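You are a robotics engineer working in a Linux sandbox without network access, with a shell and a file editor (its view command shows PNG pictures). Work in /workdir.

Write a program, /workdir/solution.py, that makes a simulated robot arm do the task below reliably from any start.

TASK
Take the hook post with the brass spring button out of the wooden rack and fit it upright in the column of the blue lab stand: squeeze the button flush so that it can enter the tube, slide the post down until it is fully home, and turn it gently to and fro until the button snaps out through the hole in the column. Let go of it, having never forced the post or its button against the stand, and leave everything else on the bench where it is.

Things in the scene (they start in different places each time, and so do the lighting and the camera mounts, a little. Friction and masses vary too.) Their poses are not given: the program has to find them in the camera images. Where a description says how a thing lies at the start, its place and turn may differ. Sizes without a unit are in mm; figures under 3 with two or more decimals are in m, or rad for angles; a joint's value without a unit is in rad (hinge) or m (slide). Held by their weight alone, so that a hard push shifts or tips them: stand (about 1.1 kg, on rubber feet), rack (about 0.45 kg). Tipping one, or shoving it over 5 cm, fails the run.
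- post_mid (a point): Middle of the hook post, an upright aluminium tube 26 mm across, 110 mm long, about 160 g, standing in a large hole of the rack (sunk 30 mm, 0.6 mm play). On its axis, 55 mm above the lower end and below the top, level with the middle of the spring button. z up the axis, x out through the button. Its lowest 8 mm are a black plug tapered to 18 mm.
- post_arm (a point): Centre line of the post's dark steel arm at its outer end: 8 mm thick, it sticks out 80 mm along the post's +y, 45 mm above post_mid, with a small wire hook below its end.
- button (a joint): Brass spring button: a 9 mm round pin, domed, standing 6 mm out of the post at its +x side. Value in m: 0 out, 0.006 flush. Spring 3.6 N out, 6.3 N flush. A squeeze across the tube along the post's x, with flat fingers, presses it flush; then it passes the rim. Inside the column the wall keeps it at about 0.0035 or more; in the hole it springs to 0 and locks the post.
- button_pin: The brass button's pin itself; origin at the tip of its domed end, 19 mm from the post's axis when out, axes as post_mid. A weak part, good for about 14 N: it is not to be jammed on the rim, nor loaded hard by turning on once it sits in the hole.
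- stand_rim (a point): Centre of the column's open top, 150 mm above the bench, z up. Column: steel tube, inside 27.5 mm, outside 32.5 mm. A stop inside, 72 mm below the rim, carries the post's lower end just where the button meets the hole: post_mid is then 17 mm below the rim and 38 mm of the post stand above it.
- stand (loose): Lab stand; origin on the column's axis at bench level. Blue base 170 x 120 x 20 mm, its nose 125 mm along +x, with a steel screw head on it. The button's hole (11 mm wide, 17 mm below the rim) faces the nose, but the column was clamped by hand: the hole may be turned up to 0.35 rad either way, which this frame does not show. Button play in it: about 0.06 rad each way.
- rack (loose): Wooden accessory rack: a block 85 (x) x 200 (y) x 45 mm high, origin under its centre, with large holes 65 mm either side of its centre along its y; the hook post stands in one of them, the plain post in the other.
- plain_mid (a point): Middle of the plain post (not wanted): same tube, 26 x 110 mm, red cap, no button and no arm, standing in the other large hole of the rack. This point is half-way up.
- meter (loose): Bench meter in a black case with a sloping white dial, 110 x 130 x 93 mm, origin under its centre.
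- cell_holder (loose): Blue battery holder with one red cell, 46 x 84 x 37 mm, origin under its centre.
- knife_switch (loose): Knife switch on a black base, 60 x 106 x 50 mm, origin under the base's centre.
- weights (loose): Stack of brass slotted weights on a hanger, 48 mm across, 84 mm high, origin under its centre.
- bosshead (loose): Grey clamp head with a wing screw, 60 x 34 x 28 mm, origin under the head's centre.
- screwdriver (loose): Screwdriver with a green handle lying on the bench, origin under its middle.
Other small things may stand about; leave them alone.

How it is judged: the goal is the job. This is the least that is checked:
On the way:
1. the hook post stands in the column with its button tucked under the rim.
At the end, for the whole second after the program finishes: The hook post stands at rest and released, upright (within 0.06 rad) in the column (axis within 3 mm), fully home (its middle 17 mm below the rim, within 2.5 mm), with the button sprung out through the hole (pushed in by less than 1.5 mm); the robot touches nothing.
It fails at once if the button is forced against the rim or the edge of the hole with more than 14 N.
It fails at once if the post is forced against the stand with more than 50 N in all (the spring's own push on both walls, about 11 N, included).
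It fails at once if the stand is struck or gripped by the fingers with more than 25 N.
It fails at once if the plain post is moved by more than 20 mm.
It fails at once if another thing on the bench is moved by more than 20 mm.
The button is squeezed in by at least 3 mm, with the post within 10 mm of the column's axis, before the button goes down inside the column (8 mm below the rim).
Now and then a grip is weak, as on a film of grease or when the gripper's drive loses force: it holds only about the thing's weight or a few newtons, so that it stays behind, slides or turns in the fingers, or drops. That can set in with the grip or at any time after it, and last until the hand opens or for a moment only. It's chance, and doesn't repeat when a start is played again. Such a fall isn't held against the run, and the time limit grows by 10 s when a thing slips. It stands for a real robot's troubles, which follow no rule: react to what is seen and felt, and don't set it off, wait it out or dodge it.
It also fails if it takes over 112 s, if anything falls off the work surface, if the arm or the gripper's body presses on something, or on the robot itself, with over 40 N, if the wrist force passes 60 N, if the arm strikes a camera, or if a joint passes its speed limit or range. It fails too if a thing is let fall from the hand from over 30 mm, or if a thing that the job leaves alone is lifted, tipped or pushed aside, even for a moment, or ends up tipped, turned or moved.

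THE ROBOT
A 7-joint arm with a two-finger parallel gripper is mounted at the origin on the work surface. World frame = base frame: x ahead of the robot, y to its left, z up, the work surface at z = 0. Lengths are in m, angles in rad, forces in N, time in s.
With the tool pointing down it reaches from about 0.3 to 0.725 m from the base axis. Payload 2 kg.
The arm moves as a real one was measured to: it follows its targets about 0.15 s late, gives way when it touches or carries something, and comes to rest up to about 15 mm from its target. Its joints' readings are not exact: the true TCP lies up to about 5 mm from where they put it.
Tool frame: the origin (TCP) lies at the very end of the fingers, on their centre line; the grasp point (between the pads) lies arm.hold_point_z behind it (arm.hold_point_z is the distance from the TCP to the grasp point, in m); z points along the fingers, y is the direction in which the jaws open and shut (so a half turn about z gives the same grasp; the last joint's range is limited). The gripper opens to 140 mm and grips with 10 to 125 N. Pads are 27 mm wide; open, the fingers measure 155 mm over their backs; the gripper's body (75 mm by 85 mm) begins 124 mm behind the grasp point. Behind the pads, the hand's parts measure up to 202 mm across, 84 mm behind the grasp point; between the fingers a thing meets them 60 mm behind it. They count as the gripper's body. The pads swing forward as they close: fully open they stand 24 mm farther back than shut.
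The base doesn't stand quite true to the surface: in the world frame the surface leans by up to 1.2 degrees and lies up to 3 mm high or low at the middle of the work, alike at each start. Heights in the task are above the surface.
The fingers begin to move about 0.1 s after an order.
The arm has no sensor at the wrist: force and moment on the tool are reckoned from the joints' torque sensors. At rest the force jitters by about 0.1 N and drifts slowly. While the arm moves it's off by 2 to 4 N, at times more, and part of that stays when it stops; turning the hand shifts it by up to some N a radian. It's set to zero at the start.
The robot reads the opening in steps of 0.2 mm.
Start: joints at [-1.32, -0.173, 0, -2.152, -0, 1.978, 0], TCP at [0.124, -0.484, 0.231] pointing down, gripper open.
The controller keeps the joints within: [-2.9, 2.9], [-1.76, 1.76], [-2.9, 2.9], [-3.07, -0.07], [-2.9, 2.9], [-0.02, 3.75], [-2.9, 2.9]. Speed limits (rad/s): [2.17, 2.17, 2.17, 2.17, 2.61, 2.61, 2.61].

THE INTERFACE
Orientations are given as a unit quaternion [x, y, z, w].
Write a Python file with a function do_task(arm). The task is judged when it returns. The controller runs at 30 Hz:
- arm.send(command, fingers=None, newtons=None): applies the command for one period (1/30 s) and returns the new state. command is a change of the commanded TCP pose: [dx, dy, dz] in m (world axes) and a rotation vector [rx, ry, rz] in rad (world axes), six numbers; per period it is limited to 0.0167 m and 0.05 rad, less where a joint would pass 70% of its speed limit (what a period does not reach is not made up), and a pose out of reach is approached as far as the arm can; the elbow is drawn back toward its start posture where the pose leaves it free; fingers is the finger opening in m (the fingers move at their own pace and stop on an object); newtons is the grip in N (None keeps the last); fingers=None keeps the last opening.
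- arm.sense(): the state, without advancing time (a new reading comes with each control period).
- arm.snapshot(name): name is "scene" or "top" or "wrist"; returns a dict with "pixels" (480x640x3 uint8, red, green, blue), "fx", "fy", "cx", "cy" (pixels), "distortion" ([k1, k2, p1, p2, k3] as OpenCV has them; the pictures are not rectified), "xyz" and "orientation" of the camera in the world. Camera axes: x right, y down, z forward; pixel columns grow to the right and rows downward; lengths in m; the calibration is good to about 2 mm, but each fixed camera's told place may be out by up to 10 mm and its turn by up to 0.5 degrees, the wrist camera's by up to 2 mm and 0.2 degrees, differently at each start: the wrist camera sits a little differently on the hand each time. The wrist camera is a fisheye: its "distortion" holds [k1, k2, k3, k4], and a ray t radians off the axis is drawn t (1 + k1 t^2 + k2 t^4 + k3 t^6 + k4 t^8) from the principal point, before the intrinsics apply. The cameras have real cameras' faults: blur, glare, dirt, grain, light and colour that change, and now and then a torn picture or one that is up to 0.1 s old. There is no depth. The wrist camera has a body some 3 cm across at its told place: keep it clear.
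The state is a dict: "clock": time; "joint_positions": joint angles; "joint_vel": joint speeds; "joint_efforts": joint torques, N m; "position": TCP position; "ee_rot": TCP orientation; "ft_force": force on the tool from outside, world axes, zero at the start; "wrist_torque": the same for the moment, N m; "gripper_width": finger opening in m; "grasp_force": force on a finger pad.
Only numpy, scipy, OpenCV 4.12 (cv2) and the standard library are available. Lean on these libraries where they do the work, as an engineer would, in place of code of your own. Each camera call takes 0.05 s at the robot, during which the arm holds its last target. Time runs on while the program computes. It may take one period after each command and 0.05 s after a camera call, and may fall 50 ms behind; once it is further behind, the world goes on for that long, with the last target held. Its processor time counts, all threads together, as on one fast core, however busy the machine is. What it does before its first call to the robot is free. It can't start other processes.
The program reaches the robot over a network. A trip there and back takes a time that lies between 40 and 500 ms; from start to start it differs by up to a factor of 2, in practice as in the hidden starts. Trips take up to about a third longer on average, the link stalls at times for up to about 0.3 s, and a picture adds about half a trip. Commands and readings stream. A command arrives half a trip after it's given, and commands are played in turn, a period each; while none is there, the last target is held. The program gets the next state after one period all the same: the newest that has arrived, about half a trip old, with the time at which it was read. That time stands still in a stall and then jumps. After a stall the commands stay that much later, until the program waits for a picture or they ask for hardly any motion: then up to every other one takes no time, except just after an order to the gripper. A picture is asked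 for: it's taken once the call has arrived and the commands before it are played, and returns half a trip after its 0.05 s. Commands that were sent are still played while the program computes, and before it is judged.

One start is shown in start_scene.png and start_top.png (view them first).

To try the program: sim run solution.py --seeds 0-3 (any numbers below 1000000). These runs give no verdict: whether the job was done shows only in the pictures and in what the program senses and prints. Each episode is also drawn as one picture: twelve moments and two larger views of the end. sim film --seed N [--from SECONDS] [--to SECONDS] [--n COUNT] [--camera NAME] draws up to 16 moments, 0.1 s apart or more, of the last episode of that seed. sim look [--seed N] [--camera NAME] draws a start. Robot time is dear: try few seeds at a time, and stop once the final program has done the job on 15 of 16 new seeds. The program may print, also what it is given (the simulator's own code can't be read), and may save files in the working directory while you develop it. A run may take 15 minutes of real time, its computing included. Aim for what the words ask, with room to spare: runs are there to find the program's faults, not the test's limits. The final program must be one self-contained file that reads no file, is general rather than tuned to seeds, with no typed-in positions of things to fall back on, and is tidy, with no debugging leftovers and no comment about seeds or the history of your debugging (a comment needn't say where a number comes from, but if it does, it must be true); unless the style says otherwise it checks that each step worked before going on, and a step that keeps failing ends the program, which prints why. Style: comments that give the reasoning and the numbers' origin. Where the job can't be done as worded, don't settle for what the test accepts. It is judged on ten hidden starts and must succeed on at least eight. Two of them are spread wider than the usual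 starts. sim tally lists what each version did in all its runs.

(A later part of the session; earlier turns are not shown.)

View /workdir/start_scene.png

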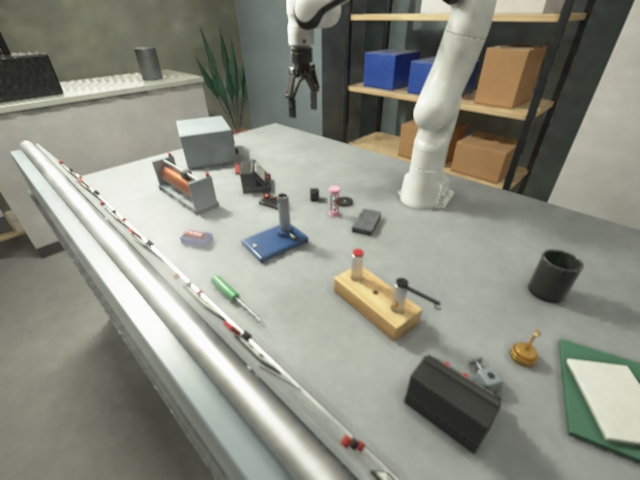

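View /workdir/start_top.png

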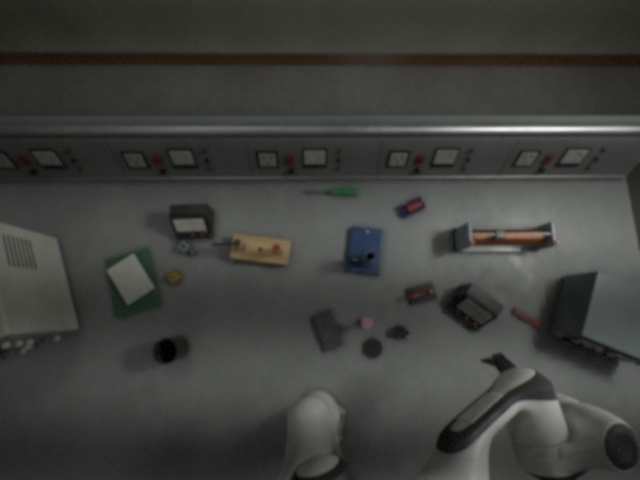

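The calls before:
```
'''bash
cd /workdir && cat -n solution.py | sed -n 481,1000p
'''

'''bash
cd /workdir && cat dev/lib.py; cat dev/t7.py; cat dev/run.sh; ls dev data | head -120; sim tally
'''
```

```text
   481	        for _ in range(round(seconds / PERIOD)):
   482	            self.step()
   483	
   484	    def glide(self, *poses, speed=0.3, hold=NONE):
   485	        """Move the goal through the poses, with rounded corners and ends soft enough to keep the overshoot small."""
   486	        legs = []
   487	        for since, to in zip((self.goal, *poses), poses):
   488	            leg = difference(to, since)
   489	            turn = wrap(azimuth(to) - azimuth(since)) - (last_joint(to) - last_joint(since))
   490	            if abs(turn - leg[5]) > np.pi:  # the short way round would run the last joint into its limit
   491	                leg[3:] *= 1 - 2 * np.pi / np.linalg.norm(leg[3:])
   492	            legs.append(leg)
   493	        sizes = np.linalg.norm(np.reshape(legs, (-1, 2, 3)), axis=2)
   494	        ramp = np.clip(np.sqrt(sizes.sum(0) @ [1 / 0.15, 1 / 4]), 0.25, 1.1)
   495	        counts = [round(max(distance / speed, angle / 1.2, 0.7 * ramp) / PERIOD) for distance, angle in sizes]
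   496	        steps = np.vstack([np.tile(leg / count, (count, 1)) for leg, count in zip(legs, counts)])
   497	        window = np.hanning(round(ramp / PERIOD) + 2)[1:-1]
   498	        for twist in np.transpose([np.convolve(column, window / window.sum()) for column in steps.T]):
   499	            self.step(twist, hold)
   500	        self.goal = poses[-1].copy()
   501	
   502	    def at_rest(self):
   503	        velocity = self.jacobian @ self.state["joint_vel"]
   504	        return np.linalg.norm(velocity[:3]) < 0.004 and np.linalg.norm(velocity[3:]) < 0.015
   505	
   506	    def come_to_rest(self):
   507	        self.wait(self.delay)
   508	        for _ in range(30):
   509	            if self.at_rest():
   510	                return
   511	            self.step()
   512	
   513	    def settle(self, within):
   514	        """Close in on the goal, for 2.5 s at most. An angle counts by what it does to a point 125 mm away."""
   515	        self.come_to_rest()
   516	        for _ in range(round(2.5 / PERIOD)):
   517	            error = difference(self.goal, self.pose)
   518	            off = max(np.linalg.norm(error[:3]), 0.125 * np.linalg.norm(error[3:]))
   519	            if off < within and self.at_rest():
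   520	                return
   521	            self.step(hold=ALL if off > within / 2 else NONE)
   522	        if off > within + 0.004:
   523	            raise Failure(f"the arm stays {1e3 * off:.0f} mm short of its goal")
   524	
   525	    def move(self, *poses, within, speed=0.3):
   526	        self.glide(*poses, speed=speed)
   527	        self.settle(within)
   528	
   529	    def camera_over(self, point, height, yaw):
   530	        """The pose with the TCP at height and the camera over point, or as near as is well within reach."""
   531	        pose = hand_down(at_height(point, height), yaw)
   532	        pose[:2, 3] -= (pose[:3, :3] @ self.mount[:3, 3])[:2]
   533	        radius = np.linalg.norm(pose[:2, 3])
   534	        pose[:2, 3] *= np.clip(radius, 0.29, 0.69) / radius
   535	        return pose
   536	
   537	    def open(self, opening):
   538	        """Bring the empty fingers to an opening."""
   539	        self.step(fingers=opening, newtons=20)
   540	        for _ in range(90):
   541	            if abs(self.width - opening) < 0.001:
   542	                return
   543	            self.step()
   544	        raise Failure("the fingers do not reach the opening they are told")
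   545	
   546	    def look(self):
   547	        self.wait(0.1)  # a picture may be this old
   548	        before = self.state["clock"]
   549	        shot = self.arm.snapshot("wrist")
   550	        self.read(self.arm.sense())
   551	        # A picture takes 0.05 s and one and a half trips; the arm lags its target by nearly 0.2 s more.
   552	        self.picture_times.append(self.state["clock"] - before)
   553	        self.delay = (np.median(self.picture_times) - 0.05) / 1.5 + 0.2
   554	        return self.correct(Picture(shot, self.joints))
   555	
   556	    def see(self, what, detect):
   557	        """A picture and what detect finds in it. Further tries move a little, against glare and dirt."""
   558	        for attempt in range(4):
   559	            if attempt >= 2:
   560	                self.move(shifted(self.goal, np.r_[0.012 * UP - 0.018 * self.goal[:3, 0], 0, 0, 0]), within=0.008)
   561	            picture = self.look()
   562	            found = detect(picture)
   563	            if found is not None:
   564	                return picture, found
   565	        raise Failure("cannot make out " + what)
   566	
   567	    def feel_down(self, lowest, newtons, speed, free_above=-np.inf):
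   568	        """Go down until something pushes back; return the TCP's height there, or None on reaching lowest.
   569	
   570	        The force overshoots by 1 N for each mm commanded during the delay: some 4 N at 12 mm/s. The force
   571	        reading wanders while the arm moves, so a small rise counts only if the arm has stalled as well.
   572	        Below free_above the hand is left to give way sideways."""
   573	        zero, start = np.median(self.forces[-8:]), len(self.forces)
   574	        speed *= min(1, 0.38 / self.delay)
   575	        spare = lag = round(self.delay / PERIOD) + 5
   576	        while spare:
   577	            drop = np.clip(self.goal[2, 3] - lowest, 0, speed * PERIOD)
   578	            if drop < 1e-6:
   579	                spare -= 1
   580	            self.step(np.r_[-drop * UP, 0, 0, 0], ACROSS if self.pose[2, 3] > free_above else NONE)
   581	            push = np.mean(self.forces[-2:]) - zero
   582	            stalled = len(self.forces) - start > lag and self.heights[-5] - self.heights[-1] < speed * PERIOD
   583	            if push > newtons + 3 or (push > newtons and stalled):
   584	                height = self.goal[2, 3] = self.pose[2, 3]  # takes the force off without lifting
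   585	                self.wait(0.2)
   586	                return height
   587	        return None
   588	
   589	
   590	# --------------------------------------------------------------------------------------------- job
   591	
   592	GRIP = 20  # N: three times the button's spring, yet short of the 25 N that the stand may take
   593	CLEAR_OPENING = 0.050  # leaves 9 mm on both sides of tube and button
   594	LIGHT_GRIP = 3.0  # N: with a pad friction measured near 1.1 it slips at 0.09 N m, some 6 N on the button
   595	
   596	
   597	class Job:
   598	    def __init__(self, arm):
   599	        self.robot = Robot(arm)
   600	        self.rim = self.nose = self.hole = None  # set by measure_stand
   601	        self.cap = self.flip = None  # how the post sat in the fingers when it was taken
   602	
   603	    def report(self, text):
   604	        print(f"{self.robot.state['clock']:5.1f} s  {text}")
   605	
   606	    def survey(self):
   607	        """Rough places of stand and rack, searched for over all of the bench in front of the robot."""
   608	        middle = np.array([0.5, 0.0, 0.0])
   609	        for camera in ("top", "top", "scene"):
   610	            picture = Picture(self.robot.arm.snapshot(camera))
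   611	            base = find_block(picture, blueness, BASE_SIZE, middle + BASE_EDGE * UP, 0.4)
   612	            rack = find_block(picture, woodness, RACK_SIZE, middle + RACK_HEIGHT * UP, 0.4)
   613	            if base and rack:
   614	                return base, rack[0]
   615	        raise Failure("the fixed cameras do not show both the stand and the rack")
   616	
   617	    def measure_stand(self, base, nose):
   618	        """Find rim and nose, calibrate, and set the working frame's z along the column.
   619	
   620	        The bench's lean and the error of the wrist's readings can each use up most of the 0.03 rad
   621	        by which the post may be tilted in the column."""
   622	        robot = self.robot
   623	        robot.step(fingers=0.0, newtons=GRIP)
   624	        robot.move(robot.camera_over(base - BASE_AHEAD * heading(nose), 0.30, nose), within=0.01, speed=0.45)
   625	
   626	        def whole_stand(picture):
   627	            block = find_block(picture, blueness, BASE_SIZE, base, 0.06)
   628	            rim = find_rim(picture, at_height(block[0], RIM_HEIGHT), 0.06) if block else None
   629	            return None if rim is None else (rim, block)
   630	        high, (rim, (base, nose)) = robot.see("the stand", whole_stand)
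   631	        nose = wrap(nose + np.pi * ((base - rim) @ heading(nose) < 0))
   632	
   633	        # A move down shows the hand's tilt, a move sideways its turn and the rim's height.
   634	        sightings = [(high, rim)]
   635	        for behind in (0.0, 0.16):
   636	            robot.move(robot.camera_over(rim - behind * heading(nose), 0.18, nose), within=0.008)
   637	            sightings.append(robot.see("the column's rim", lambda picture: find_rim(picture, rim, 0.02)))
   638	        pictures = [picture for picture, _ in sightings]
   639	        rim, errors = fit_wrist_errors(sightings)
   640	        if abs(errors).max() > 0.05 or abs(rim[2] - RIM_HEIGHT) > 0.015:
   641	            raise Failure("the pictures of the rim disagree with one another")
   642	        robot.recalibrate(errors, np.eye(4))
   643	
   644	        foot = rim - (RIM_HEIGHT - BASE_EDGE) * UP
   645	        fits = [fit for fit in (fit_base(robot.correct(picture), foot, nose) for picture in pictures[:2]) if fit]
   646	        if fits:  # without them the column is taken to be upright, which the arm's give can absorb
   647	            foot, nose = np.mean([fit[0] for fit in fits], axis=0), fits[-1][1]
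   648	        turn = Rotation.align_vectors([UP], [(rim - foot) / np.linalg.norm(rim - foot)])[0]
   649	
   650	        # The jaws centre the post, so only along them does the camera's error not cancel between post and rim.
   651	        middles = [middle for middle in map(finger_middle, pictures) if middle is not None]
   652	        robot.camera_error = np.median(middles) if middles else 0.0
   653	        rim = rim - robot.camera_error * heading(nose)
   654	        self.rim, self.nose = at_height(rim, RIM_HEIGHT), nose
   655	        robot.recalibrate(errors, make_pose(self.rim - turn.apply(rim), turn))
   656	        return robot.correct(pictures[-1])
   657	
   658	    def sight_hole(self, from_behind):
   659	        """Find the hole's direction, a second time from right opposite it, where its sides hide it evenly."""
   660	        def hole_in(picture):
   661	            rim = find_rim(picture, self.rim, 0.005)
   662	            return None if rim is None else find_hole(picture, rim, self.nose)
   663	        robot, first = self.robot, hole_in(from_behind)
   664	        self.hole = self.nose if first is None else first
   665	        robot.move(robot.camera_over(self.rim - 0.16 * heading(self.hole), 0.18, self.nose), within=0.008)
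   666	        second = hole_in(robot.look())
   667	        if second is not None:
   668	            self.hole = second
   669	        if first is None and second is None:
   670	            self.report("The hole does not show; it will be found by turning.")
   671	        else:
   672	            self.report(f"The hole is turned {self.hole - self.nose:+.2f} rad from the nose.")
   673	
   674	    def locate_in_rack(self, rack):
   675	        robot = self.robot
   676	        robot.step(fingers=0.12)  # out of the camera's way
   677	        robot.move(robot.camera_over(rack, 0.21, 0.0), within=0.01)
   678	
   679	        def post_in(picture):
   680	            block = find_block(picture, woodness, RACK_SIZE, rack, 0.05)
   681	            if block is None:
   682	                return None
   683	            along = RACK_HOLES * heading(block[1] + np.pi / 2)
   684	            return find_post(picture, [at_height(block[0] + s * along, TOP_IN_RACK) for s in (-1, 1)], 0.02)
   685	        return robot.see("the hook post standing in the rack", post_in)[1]
   686	
   687	    def sight_post(self, top, yaw):
   688	        """Look from straight above, where an error in height does not shift what is seen."""
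   689	        robot = self.robot
   690	        robot.step(fingers=0.0, newtons=GRIP)
   691	        height = max(top[2], RIM_HEIGHT) + 0.025
   692	        robot.move(robot.camera_over(top, height, yaw + half_turn(top, yaw)), within=0.006)
   693	        return robot.see("the post's cap and arm", lambda picture: find_post(picture, [top], 0.01))
   694	
   695	    def measure_post(self, top, yaw):
   696	        """Top and yaw of the post. Its height is felt, as the grip must be within 2 mm of the button's middle."""
   697	        robot = self.robot
   698	        picture, (top, yaw) = self.sight_post(top, yaw)
   699	        robot.move(hand_down(top + 0.012 * UP, yaw + half_turn(top, yaw)), within=0.002)
   700	        height = robot.feel_down(top[2] - 0.015, 2.5, 0.010)
   701	        if height is None or abs(height - top[2]) > 0.008:
   702	            raise Failure("the fingers do not meet the post's top where it should be")
   703	        return picture.slide(top, height), yaw
   704	
   705	    def squeeze_button(self, top, yaw):
   706	        """Grip the post with the fingers' ends level with the button's middle; say whether the grip is firm."""
   707	        robot = self.robot
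   708	        self.flip = half_turn(top, yaw)
   709	        middle, aside = top - POST_HALF * UP, (BUTTON_TIP - POST_RADIUS) / 2 * heading(yaw)
   710	        robot.glide(hand_down(top + aside + 0.010 * UP, yaw + self.flip))
   711	        robot.open(CLEAR_OPENING)
   712	        if robot.feel_down(middle[2] + 0.006, 6, 0.04) is not None:
   713	            raise Failure("the fingers meet something on their way down beside the post")
   714	        robot.glide(hand_down(middle + aside, yaw + self.flip), hold=ACROSS)
   715	        robot.settle(0.001)
   716	        # The hand starts centred on tube and button together, and follows as the button goes in.
   717	        # Otherwise the spring's 4 to 6 N would bear on rack or stand, about enough to tip them.
   718	        robot.open(BUTTON_TIP + POST_RADIUS + 0.003)
   719	        openings = np.linspace(BUTTON_TIP + POST_RADIUS, 2 * POST_RADIUS, 24)
   720	        for opening in openings:
   721	            robot.step(np.r_[-aside / len(openings), 0, 0, 0], fingers=opening)
   722	        robot.step(fingers=0.0, newtons=GRIP)
   723	        robot.wait(robot.delay + 0.1)
   724	        return self.grip_firm()
   725	
   726	    def grip_firm(self):
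   727	        return abs(self.robot.width - 2 * POST_RADIUS) < 0.0012 and self.robot.grip > 0.6 * GRIP
   728	
   729	    def holding(self):
   730	        return self.robot.width > 0.018
   731	
   732	    def cap_unmoved(self, picture):
   733	        """For each side of the cap that showed when the post was taken, whether it is still in place, to
   734	        within a slide of 2 mm. A greasy grip feels like a good one and is found out only in this way."""
   735	        shifts = abs(cap_edges(picture, self.cap, 0.0025) - self.cap)
   736	        return shifts[np.isfinite(self.cap)] < 0.0008
   737	
   738	    def take_from_rack(self, top, yaw):
   739	        """Grip the post and try the grip with a lift of 18 mm, at which the rack still guides it."""
   740	        robot = self.robot
   741	        for _ in range(3):
   742	            top, yaw = self.measure_post(top, yaw)
   743	            firm = self.squeeze_button(top, yaw)
   744	            seat = robot.goal.copy()
   745	            if firm:
   746	                self.cap = cap_edges(robot.look(), [-0.0015, -0.0015], 0.003)
   747	                robot.glide(raised(seat, 0.018), speed=0.06, hold=ACROSS)
   748	                robot.come_to_rest()
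   749	                # In the rack the post can only slide, which moves both sides. Against a black background
   750	                # neither may show; how_held() then measures afresh.
   751	                unmoved = self.cap_unmoved(robot.look())
   752	                if (unmoved.any() or not unmoved.size) and self.grip_firm():
   753	                    self.report("The post is held with its button flush.")
   754	                    return
   755	                robot.feel_down(seat[2, 3], 2.5, 0.012)
   756	            self.report("The grip does not hold; taking the post again.")
   757	            robot.open(CLEAR_OPENING)
   758	            robot.glide(raised(seat, 0.105), speed=0.15, hold=ACROSS)
   759	        raise Failure("the post keeps slipping in the fingers")
   760	
   761	    def how_held(self, hover, doubted):
   762	        """The post's lower end in the tool frame and its swing; None if the hand is empty."""
   763	        robot = self.robot
   764	        pictures = [robot.look()]
   765	        if not self.holding():
   766	            return None
   767	        unmoved = self.cap_unmoved(pictures[0])
   768	        if unmoved.size and unmoved.all() and not doubted:
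   769	            return POST_HALF * UP, 0.0
   770	        # From here the camera sees the lower end against the plain blue of the base.
   771	        over_base = 0.015 * UP + 0.07 * heading(self.nose) - 0.045 * hover[:3, 0]
   772	        robot.move(shifted(hover, np.r_[over_base, 0, 0, 0]), within=0.01)
   773	        pictures.append(robot.look())
   774	        if not self.holding():
   775	            return None
   776	        held = find_held_post(pictures)
   777	        if held is None:
   778	            raise Failure("cannot make out how the post hangs in the fingers")
   779	        slide = np.linalg.norm(held[0]) - POST_HALF
   780	        self.report(f"The post hangs {1e3 * slide:.0f} mm low, swung by {held[1]:.2f} rad.")
   781	        return held
   782	
   783	    def lower_into_column(self):
   784	        """Carry the post over, lower it as far as it goes and let go. False if it is lost on the way.
   785	
   786	        Gripped as planned it stops with the fingers on the rim, and after a slip with the button on it.
   787	        Either feels 3.5 N plus the overshoot, which leaves room under the button's 14 N."""
   788	        robot = self.robot
   789	        yaw = self.hole + self.flip
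   790	        hover = hand_down(self.rim + (POST_HALF + 0.04) * UP, yaw)  # clears the rim after a slide of up to 40 mm
   791	        robot.glide(raised(robot.goal, hover[2, 3] - robot.goal[2, 3]), hover)
   792	        for attempt in range(3):
   793	            held = self.how_held(hover, doubted=attempt > 0)
   794	            if held is None:
   795	                return False
   796	            tip, swing = held
   797	            entry = shifted(hover, np.r_[0, 0, 0, swing * hover[:3, 1]])  # the post upright, its end at the rim
   798	            entry[:3, 3] = self.rim - entry[:3, :3] @ tip
   799	            if swing:
   800	                robot.move(raised(entry, 0.035), within=0.003)
   801	            robot.glide(raised(entry, 0.014 if swing else 0.008), speed=0.06, hold=ACROSS)
   802	            robot.settle(0.0012)
   803	            height = robot.feel_down(entry[2, 3] - POST_HALF - 0.012, 3.5, 0.012, free_above=entry[2, 3] - 0.002)
   804	            if height is not None and height < entry[2, 3] - 0.018 and self.holding():  # well past its taper
   805	                self.let_go_in_column(height, upright=abs(swing) < 0.05)
   806	                return True
   807	            robot.glide(raised(entry, 0.04), speed=0.1)
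   808	            if not self.holding():
   809	                return False
   810	            self.report("The post does not enter the column; looking again.")
   811	            robot.move(robot.camera_over(self.rim, hover[2, 3] + 0.015, yaw), within=0.01)
   812	            self.rim = robot.see("the column's rim", lambda picture: find_rim(picture, self.rim, 0.02))[1]
   813	            hover[:2, 3] = self.rim[:2]
   814	            robot.move(raised(hover, 0.015), within=0.01)
   815	        raise Failure("the post does not enter the column")
   816	
   817	    def let_go_in_column(self, height, upright=True):
   818	        """Open and rise clear of the post. If the fingers met the rim, that is its height better than by sight."""
   819	        robot = self.robot
   820	        if upright and height < RIM_HEIGHT + 0.004:  # a button on the rim stops the fingers 7 mm higher or more
   821	            self.rim[2] = min(height, RIM_HEIGHT + 0.0025)
   822	            self.report("The fingers have met the rim.")
   823	        robot.open(CLEAR_OPENING)
   824	        robot.glide(raised(robot.goal, self.rim[2] + 0.075 - height), speed=0.1)
   825	
   826	    def fell_into_column(self):
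   827	        robot = self.robot
   828	        self.report("The post has slipped out of the fingers; looking for it in the column, then in the rack.")
   829	        robot.step(fingers=0.12)
   830	        robot.move(robot.camera_over(self.rim, 0.25, self.hole), within=0.01)
   831	        return find_post(robot.look(), [self.rim + (POST_HALF + BUTTON_RADIUS) * UP], 0.006) is not None
   832	
   833	    def tuck_in_place(self, height):
   834	        """Squeeze the button of a post that rests on it, turn it toward the hole and lower it under the rim."""
   835	        robot = self.robot
   836	        top = at_height(self.rim, height)
   837	        _, (_, yaw) = self.sight_post(top, self.hole)
   838	        robot.glide(hand_down(top + 0.02 * UP, yaw + half_turn(top, yaw)))
   839	        if self.squeeze_button(top, yaw):
   840	            robot.glide(raised(hand_down(robot.goal[:3, 3], self.hole + self.flip), 0.003), speed=0.1)
   841	            robot.come_to_rest()
   842	            height = robot.feel_down(RIM_HEIGHT - 0.008, 3.5, 0.008, free_above=np.inf)
   843	            if height is None:
   844	                raise Failure("the fingers do not meet the rim")
   845	            self.let_go_in_column(height)
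   846	        else:
   847	            self.let_go_in_column(robot.pose[2, 3], upright=False)
   848	
   849	    def push_home(self):
   850	        """Push on the post's top with shut fingers, which needs no grip and measures how deep it sits."""
   851	        robot = self.robot
   852	        for attempt in range(4):
   853	            home, level_with_rim = self.rim[2] + POST_HALF - HOLE_DEPTH, self.rim[2] + POST_HALF
   854	            robot.move(hand_down(self.rim + 0.070 * UP, self.hole), within=0.003, speed=0.1)
   855	            robot.open(0.0)
   856	            # A tucked post was measured to slide at about its own weight, so the first push is light.
   857	            height = robot.feel_down(home - 0.008, 2.5, 0.012)
   858	            # One that rests on its button stands BUTTON_RADIUS above level_with_rim and must not be pushed.
   859	            if height is not None and home + 0.001 < height < level_with_rim + 0.0025:
   860	                inside = height < level_with_rim - BUTTON_RADIUS
   861	                height = robot.feel_down(home - 0.008, 6 + 3 * attempt * inside, 0.007)
   862	            if height is None:
   863	                raise Failure("the post is not in the column")
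   864	            robot.glide(raised(robot.goal, 0.014))
   865	            if height < home + 0.003:
   866	                self.report(f"The post is home: its top stands {1e3 * (height - self.rim[2]):.1f} mm above the rim.")
   867	                return
   868	            if height > level_with_rim:
   869	                self.report("The button is not under the rim; squeezing it in place.")
   870	                self.tuck_in_place(height)
   871	        raise Failure("the post does not go home")
   872	
   873	    def turn_lightly(self, yaw, turn):
   874	        """Turn the post in a grip that slips once the button has locked it."""
   875	        robot = self.robot
   876	        robot.move(hand_down(robot.goal[:3, 3], yaw), hand_down(self.rim + 0.012 * UP, yaw), within=0.001, speed=0.08)
   877	        robot.open(2 * POST_RADIUS + 0.004)
   878	        # The gripper's least force is 10 N, so the grip is set by the opening: measured at 9 N for each mm.
   879	        opening = 2 * POST_RADIUS - 0.0003
   880	        for _ in range(4):
   881	            robot.step(fingers=opening, newtons=10)
   882	            robot.wait(robot.delay + 0.2)
   883	            if abs(robot.grip - LIGHT_GRIP) < 0.8:
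   884	                count = round(abs(turn) / 0.2 / PERIOD) + 1
   885	                for _ in range(count):
   886	                    robot.step(np.r_[0, 0, 0, turn / count * UP])
   887	                robot.come_to_rest()
   888	                break
   889	            opening += (robot.grip - LIGHT_GRIP) / 9000
   890	        robot.open(0.07)
   891	
   892	    def check_button(self):
   893	        """The post's yaw, and how much brass shows outside the column."""
   894	        robot = self.robot
   895	        top = self.rim + (POST_HALF - HOLE_DEPTH) * UP
   896	        robot.come_to_rest()
   897	        picture, (_, yaw) = robot.see("the post's arm", lambda picture: find_post(picture, [top], 0.006))
   898	        if not -0.03 < wrap(hand_yaw(robot.goal) - yaw) < 0.2:  # the camera does not look along the wall there
   899	            robot.move(hand_down(robot.goal[:3, 3], yaw + 0.1), within=0.003)
   900	            picture = robot.look()
   901	        return yaw, brass_showing(picture, self.rim, yaw)
   902	
   903	    def turn_until_snap(self):
   904	        """Turn to and fro, first across the hole as sighted, then over all of the 0.35 rad it may be turned.
   905	
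   906	        Sprung brass was measured to show with a warmth of 0.12 to 0.5, glints on steel with up to 0.12.
   907	        So a weak showing counts only once the post has been turned and faces the hole."""
   908	        self.robot.open(0.07)
   909	        yaw, brass = self.check_button()
   910	        side = 1 if wrap(self.hole - yaw) > 0 else -1
   911	        targets = [self.hole + 0.1 * side, self.hole - 0.1 * side, self.nose - 0.4 * side, self.nose + 0.4 * side]
   912	        needed, refused = 0.2, set()
   913	        while brass < needed and len(refused) < 2:
   914	            if not targets or self.robot.state["clock"] > 100:  # a turn takes up to 10 of the 112 s
   915	                raise Failure("the button does not snap out through the hole")
   916	            # At most 0.3 rad at a time: pads that slipped round by 0.55 rad would meet the post's arm.
   917	            before, turn = yaw, np.clip(wrap(targets[0] - yaw), -0.3, 0.3)
   918	            self.turn_lightly(yaw, turn)
   919	            yaw, brass = self.check_button()
   920	            followed = wrap(yaw - before)
   921	            self.report(f"Turned the hand by {turn:+.2f} rad, the post by {followed:+.2f}; brass {brass:.2f}.")
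   922	            needed = 0.08 if abs(wrap(yaw - self.hole)) < 0.15 else 0.2
   923	            stopped = abs(turn) > 0.15 and abs(followed) < abs(turn) - 0.12
   924	            if stopped:
   925	                refused.add(np.sign(turn))  # a post that stops both ways is locked
   926	            if stopped or abs(wrap(targets[0] - yaw)) < 0.07:
   927	                targets.pop(0)
   928	        self.report(f"The button has snapped out through the hole (brass {brass:.2f}).")
   929	
   930	    def run(self):
   931	        (base, nose), rack = self.survey()
   932	        self.sight_hole(self.measure_stand(base, nose))
   933	        for _ in range(3):
   934	            self.take_from_rack(*self.locate_in_rack(rack))
   935	            if self.lower_into_column() or self.fell_into_column():
   936	                break
   937	        else:
   938	            raise Failure("the post keeps falling back into the rack")
   939	        self.push_home()
   940	        self.turn_until_snap()
   941	        self.robot.glide(hand_down(self.rim + 0.09 * UP, self.hole), speed=0.1)
   942	        self.robot.come_to_rest()
   943	        self.report("Done.")
   944	
   945	
   946	def do_task(arm):
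   947	    try:
   948	        Job(arm).run()
   949	    except Failure as failure:
   950	        print("Stopped:", failure)
```

```text
import sys,glob; sys.path.insert(0,'dev'); sys.path.insert(0,'.')
from mont import *
from solution import *
np.set_printoptions(precision=4,suppress=True,linewidth=200,legacy='1.25')
def load(f):
    log,sn=pickle.load(open(f,'rb')); out=[]
    for s in sn:
        if s[0]!='wrist' or s[3] is None: continue
        p=Picture(s[1],np.array(s[2]['joint_positions'])); r=Robot.__new__(Robot); r.joint_errors,r.level,p.goal,r.camera_error=s[3][:4]
        r.mount=np.linalg.inv(kinematics(sn[0][2]['joint_positions'])[0])@Picture(sn[0][1]).told; r.correct(p); p.t=s[2]['clock']; p.state=s[2]; out.append(p)
    return log,out
def pix(p,P):
    return cv2.fisheye.projectPoints(((np.reshape(P,(1,-1,3))-p.pose[:3,3])@p.pose[:3,:3]),np.zeros(3),np.zeros(3),p.matrix,p.distortion)[0][0]
def crop(p,x,y,r,size,t=''):
    c=(np.exp(p.logs)-8)[int(y)-r:int(y)+r,int(x)-r:int(x)+r]; c=np.clip(c/np.percentile(c,97)*230,0,255)
    return lab(cv2.resize(c.astype('u1'),(size,size),interpolation=cv2.INTER_CUBIC),t or '%.1f'%p.t)
import sys,time; sys.path.insert(0,'dev')
from lib import *
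import solution
for f in sorted(glob.glob('data/r[dfjk]*')):
    log,P=load(f)
    if len(P)<9: continue
    e=P[-1] if f[6]!='d' else P[-2]; rim=at_height(e.goal[:3,3],.15) if '1215' not in f else find_rim(P[3],at_height(P[1].pose[:3,3],.15),.02)
    nose=hand_yaw(P[3].goal); c=find_rim(P[3],rim,.006); post=find_post(e,[rim+.038*UP],.006)
    q=P[5]; p2=find_post(q,[at_height(q.pose[:3,3],.125)],.012)
    b=find_block(P[0],blueness,BASE_SIZE,at_height(rim,.015),.1); rk=find_block(P[4],woodness,RACK_SIZE,at_height(P[4].pose[:3,3],.045),.05)
    H=[p for p in P if abs(p.state['gripper_width']-.0254)<.001 and p.state['grasp_force']>10]; ref=cap_edges(H[0],[-.0015]*2,.003)
    print(f,round(find_hole(P[3],c,nose),3),post and np.round([post[1],brass_showing(e,rim,post[1])],2),round(p2[1],3),b is not None,rk is not None,fit_base(P[1],rim-.135*UP,nose) is not None,[None if m is None else round(m*1e3,1) for m in map(finger_middle,P[:3])],(ref*1e3).round(1),[((cap_edges(p,ref,.0025)-ref)*1e3).round(1).tolist() for p in H[1:3]])
log,P=load(glob.glob('data/rk_1215*')[0]); print(find_held_post(P[6:8]))
cd /workdir; (cat solution.py; [ -n "$3" ] && cat $3; sed "s/TAG/$1/" dev/wrap.py) > dev/logged.py; sim run dev/logged.py --seeds $2
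data:
ex1_0.pkl
ex2_320.pkl
ex2_688.pkl
ra_0450.pkl
rc_0450.pkl
rd_0450.pkl
rd_2165.pkl
re_4589.pkl
rf_1393.pkl
rf_2677.pkl
rf_4609.pkl
rf_4799.pkl
rf_6021.pkl
rf_7065.pkl
rf_7471.pkl
rf_9904.pkl
rh_5046.pkl
ri_4609.pkl
rj_0097.pkl
rj_3959.pkl
rk_1215.pkl
rk_8112.pkl
rl_1215.pkl
rm_1711.pkl
rn_1463.pkl
ro_9838.pkl
rp_0097.pkl

dev:
ba.py
ba2.py
cal.py
ex1.py
ex2.py
flip.py
h13.txt
held.py
i8.txt
id1.py
id2.py
id3.py
id4.py
id5.py
kin.py
lib.py
light.py
logged.py
mont.py
off.py
p1_head.py
run.sh
show.py
slip.py
stay.py
t1.py
t2.py
t3.py
t4.py
t5.py
t6.py
t7.py
v1.py
v2.py
v3.py
vis.py
wrap.py
versions 1-4: 5 runs
version 5, dev/logged.py: 2 runs, on seeds 0-1; peak wrist force 11 N, highest fall 0 mm, largest shift of a thing to be left alone 1 mm
version 6, dev/logged.py: 1 runs, on seeds 4; peak wrist force 11 N, highest fall 1 mm, largest shift of a thing to be left alone 1 mm
version 7, dev/logged.py: 8 runs, on seeds 5-12; peak wrist force 9 N, highest fall 1 mm, largest shift of a thing to be left alone 2 mm
version 8, dev/logged.py: 1 runs, on seeds 13; peak wrist force 6 N, highest fall 0 mm, largest shift of a thing to be left alone 1 mm
version 9, dev/logged.py: 1 runs, on seeds 8; peak wrist force 16 N, highest fall 0 mm, largest shift of a thing to be left alone 13 mm
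version 10, dev/logged.py: 2 runs, on seeds 14-15; peak wrist force 8 N, highest fall 0 mm, largest shift of a thing to be left alone 0 mm
version 11, dev/logged.py: 2 runs, on seeds 16-17; peak wrist force 6 N, highest fall 1 mm, largest shift of a thing to be left alone 0 mm
version 12, dev/logged.py: 1 runs, on seeds 17; peak wrist force 6 N, highest fall 1 mm, largest shift of a thing to be left alone 0 mm
version 13, dev/logged.py: 1 runs, on seeds 32; peak wrist force 1 N, highest fall 0 mm, largest shift of a thing to be left alone 0 mm
version 14, dev/logged.py: 1 runs, on seeds 49; peak wrist force 6 N, highest fall 0 mm, largest shift of a thing to be left alone 0 mm
version 15, dev/logged.py: 1 runs, on seeds 44; peak wrist force 8 N, highest fall 12 mm, largest shift of a thing to be left alone 3 mm
version 16, dev/logged.py: 1 runs, on seeds 14; peak wrist force 6 N, highest fall 0 mm, largest shift of a thing to be left alone 0 mm
The program as it stands hasn't run.
```

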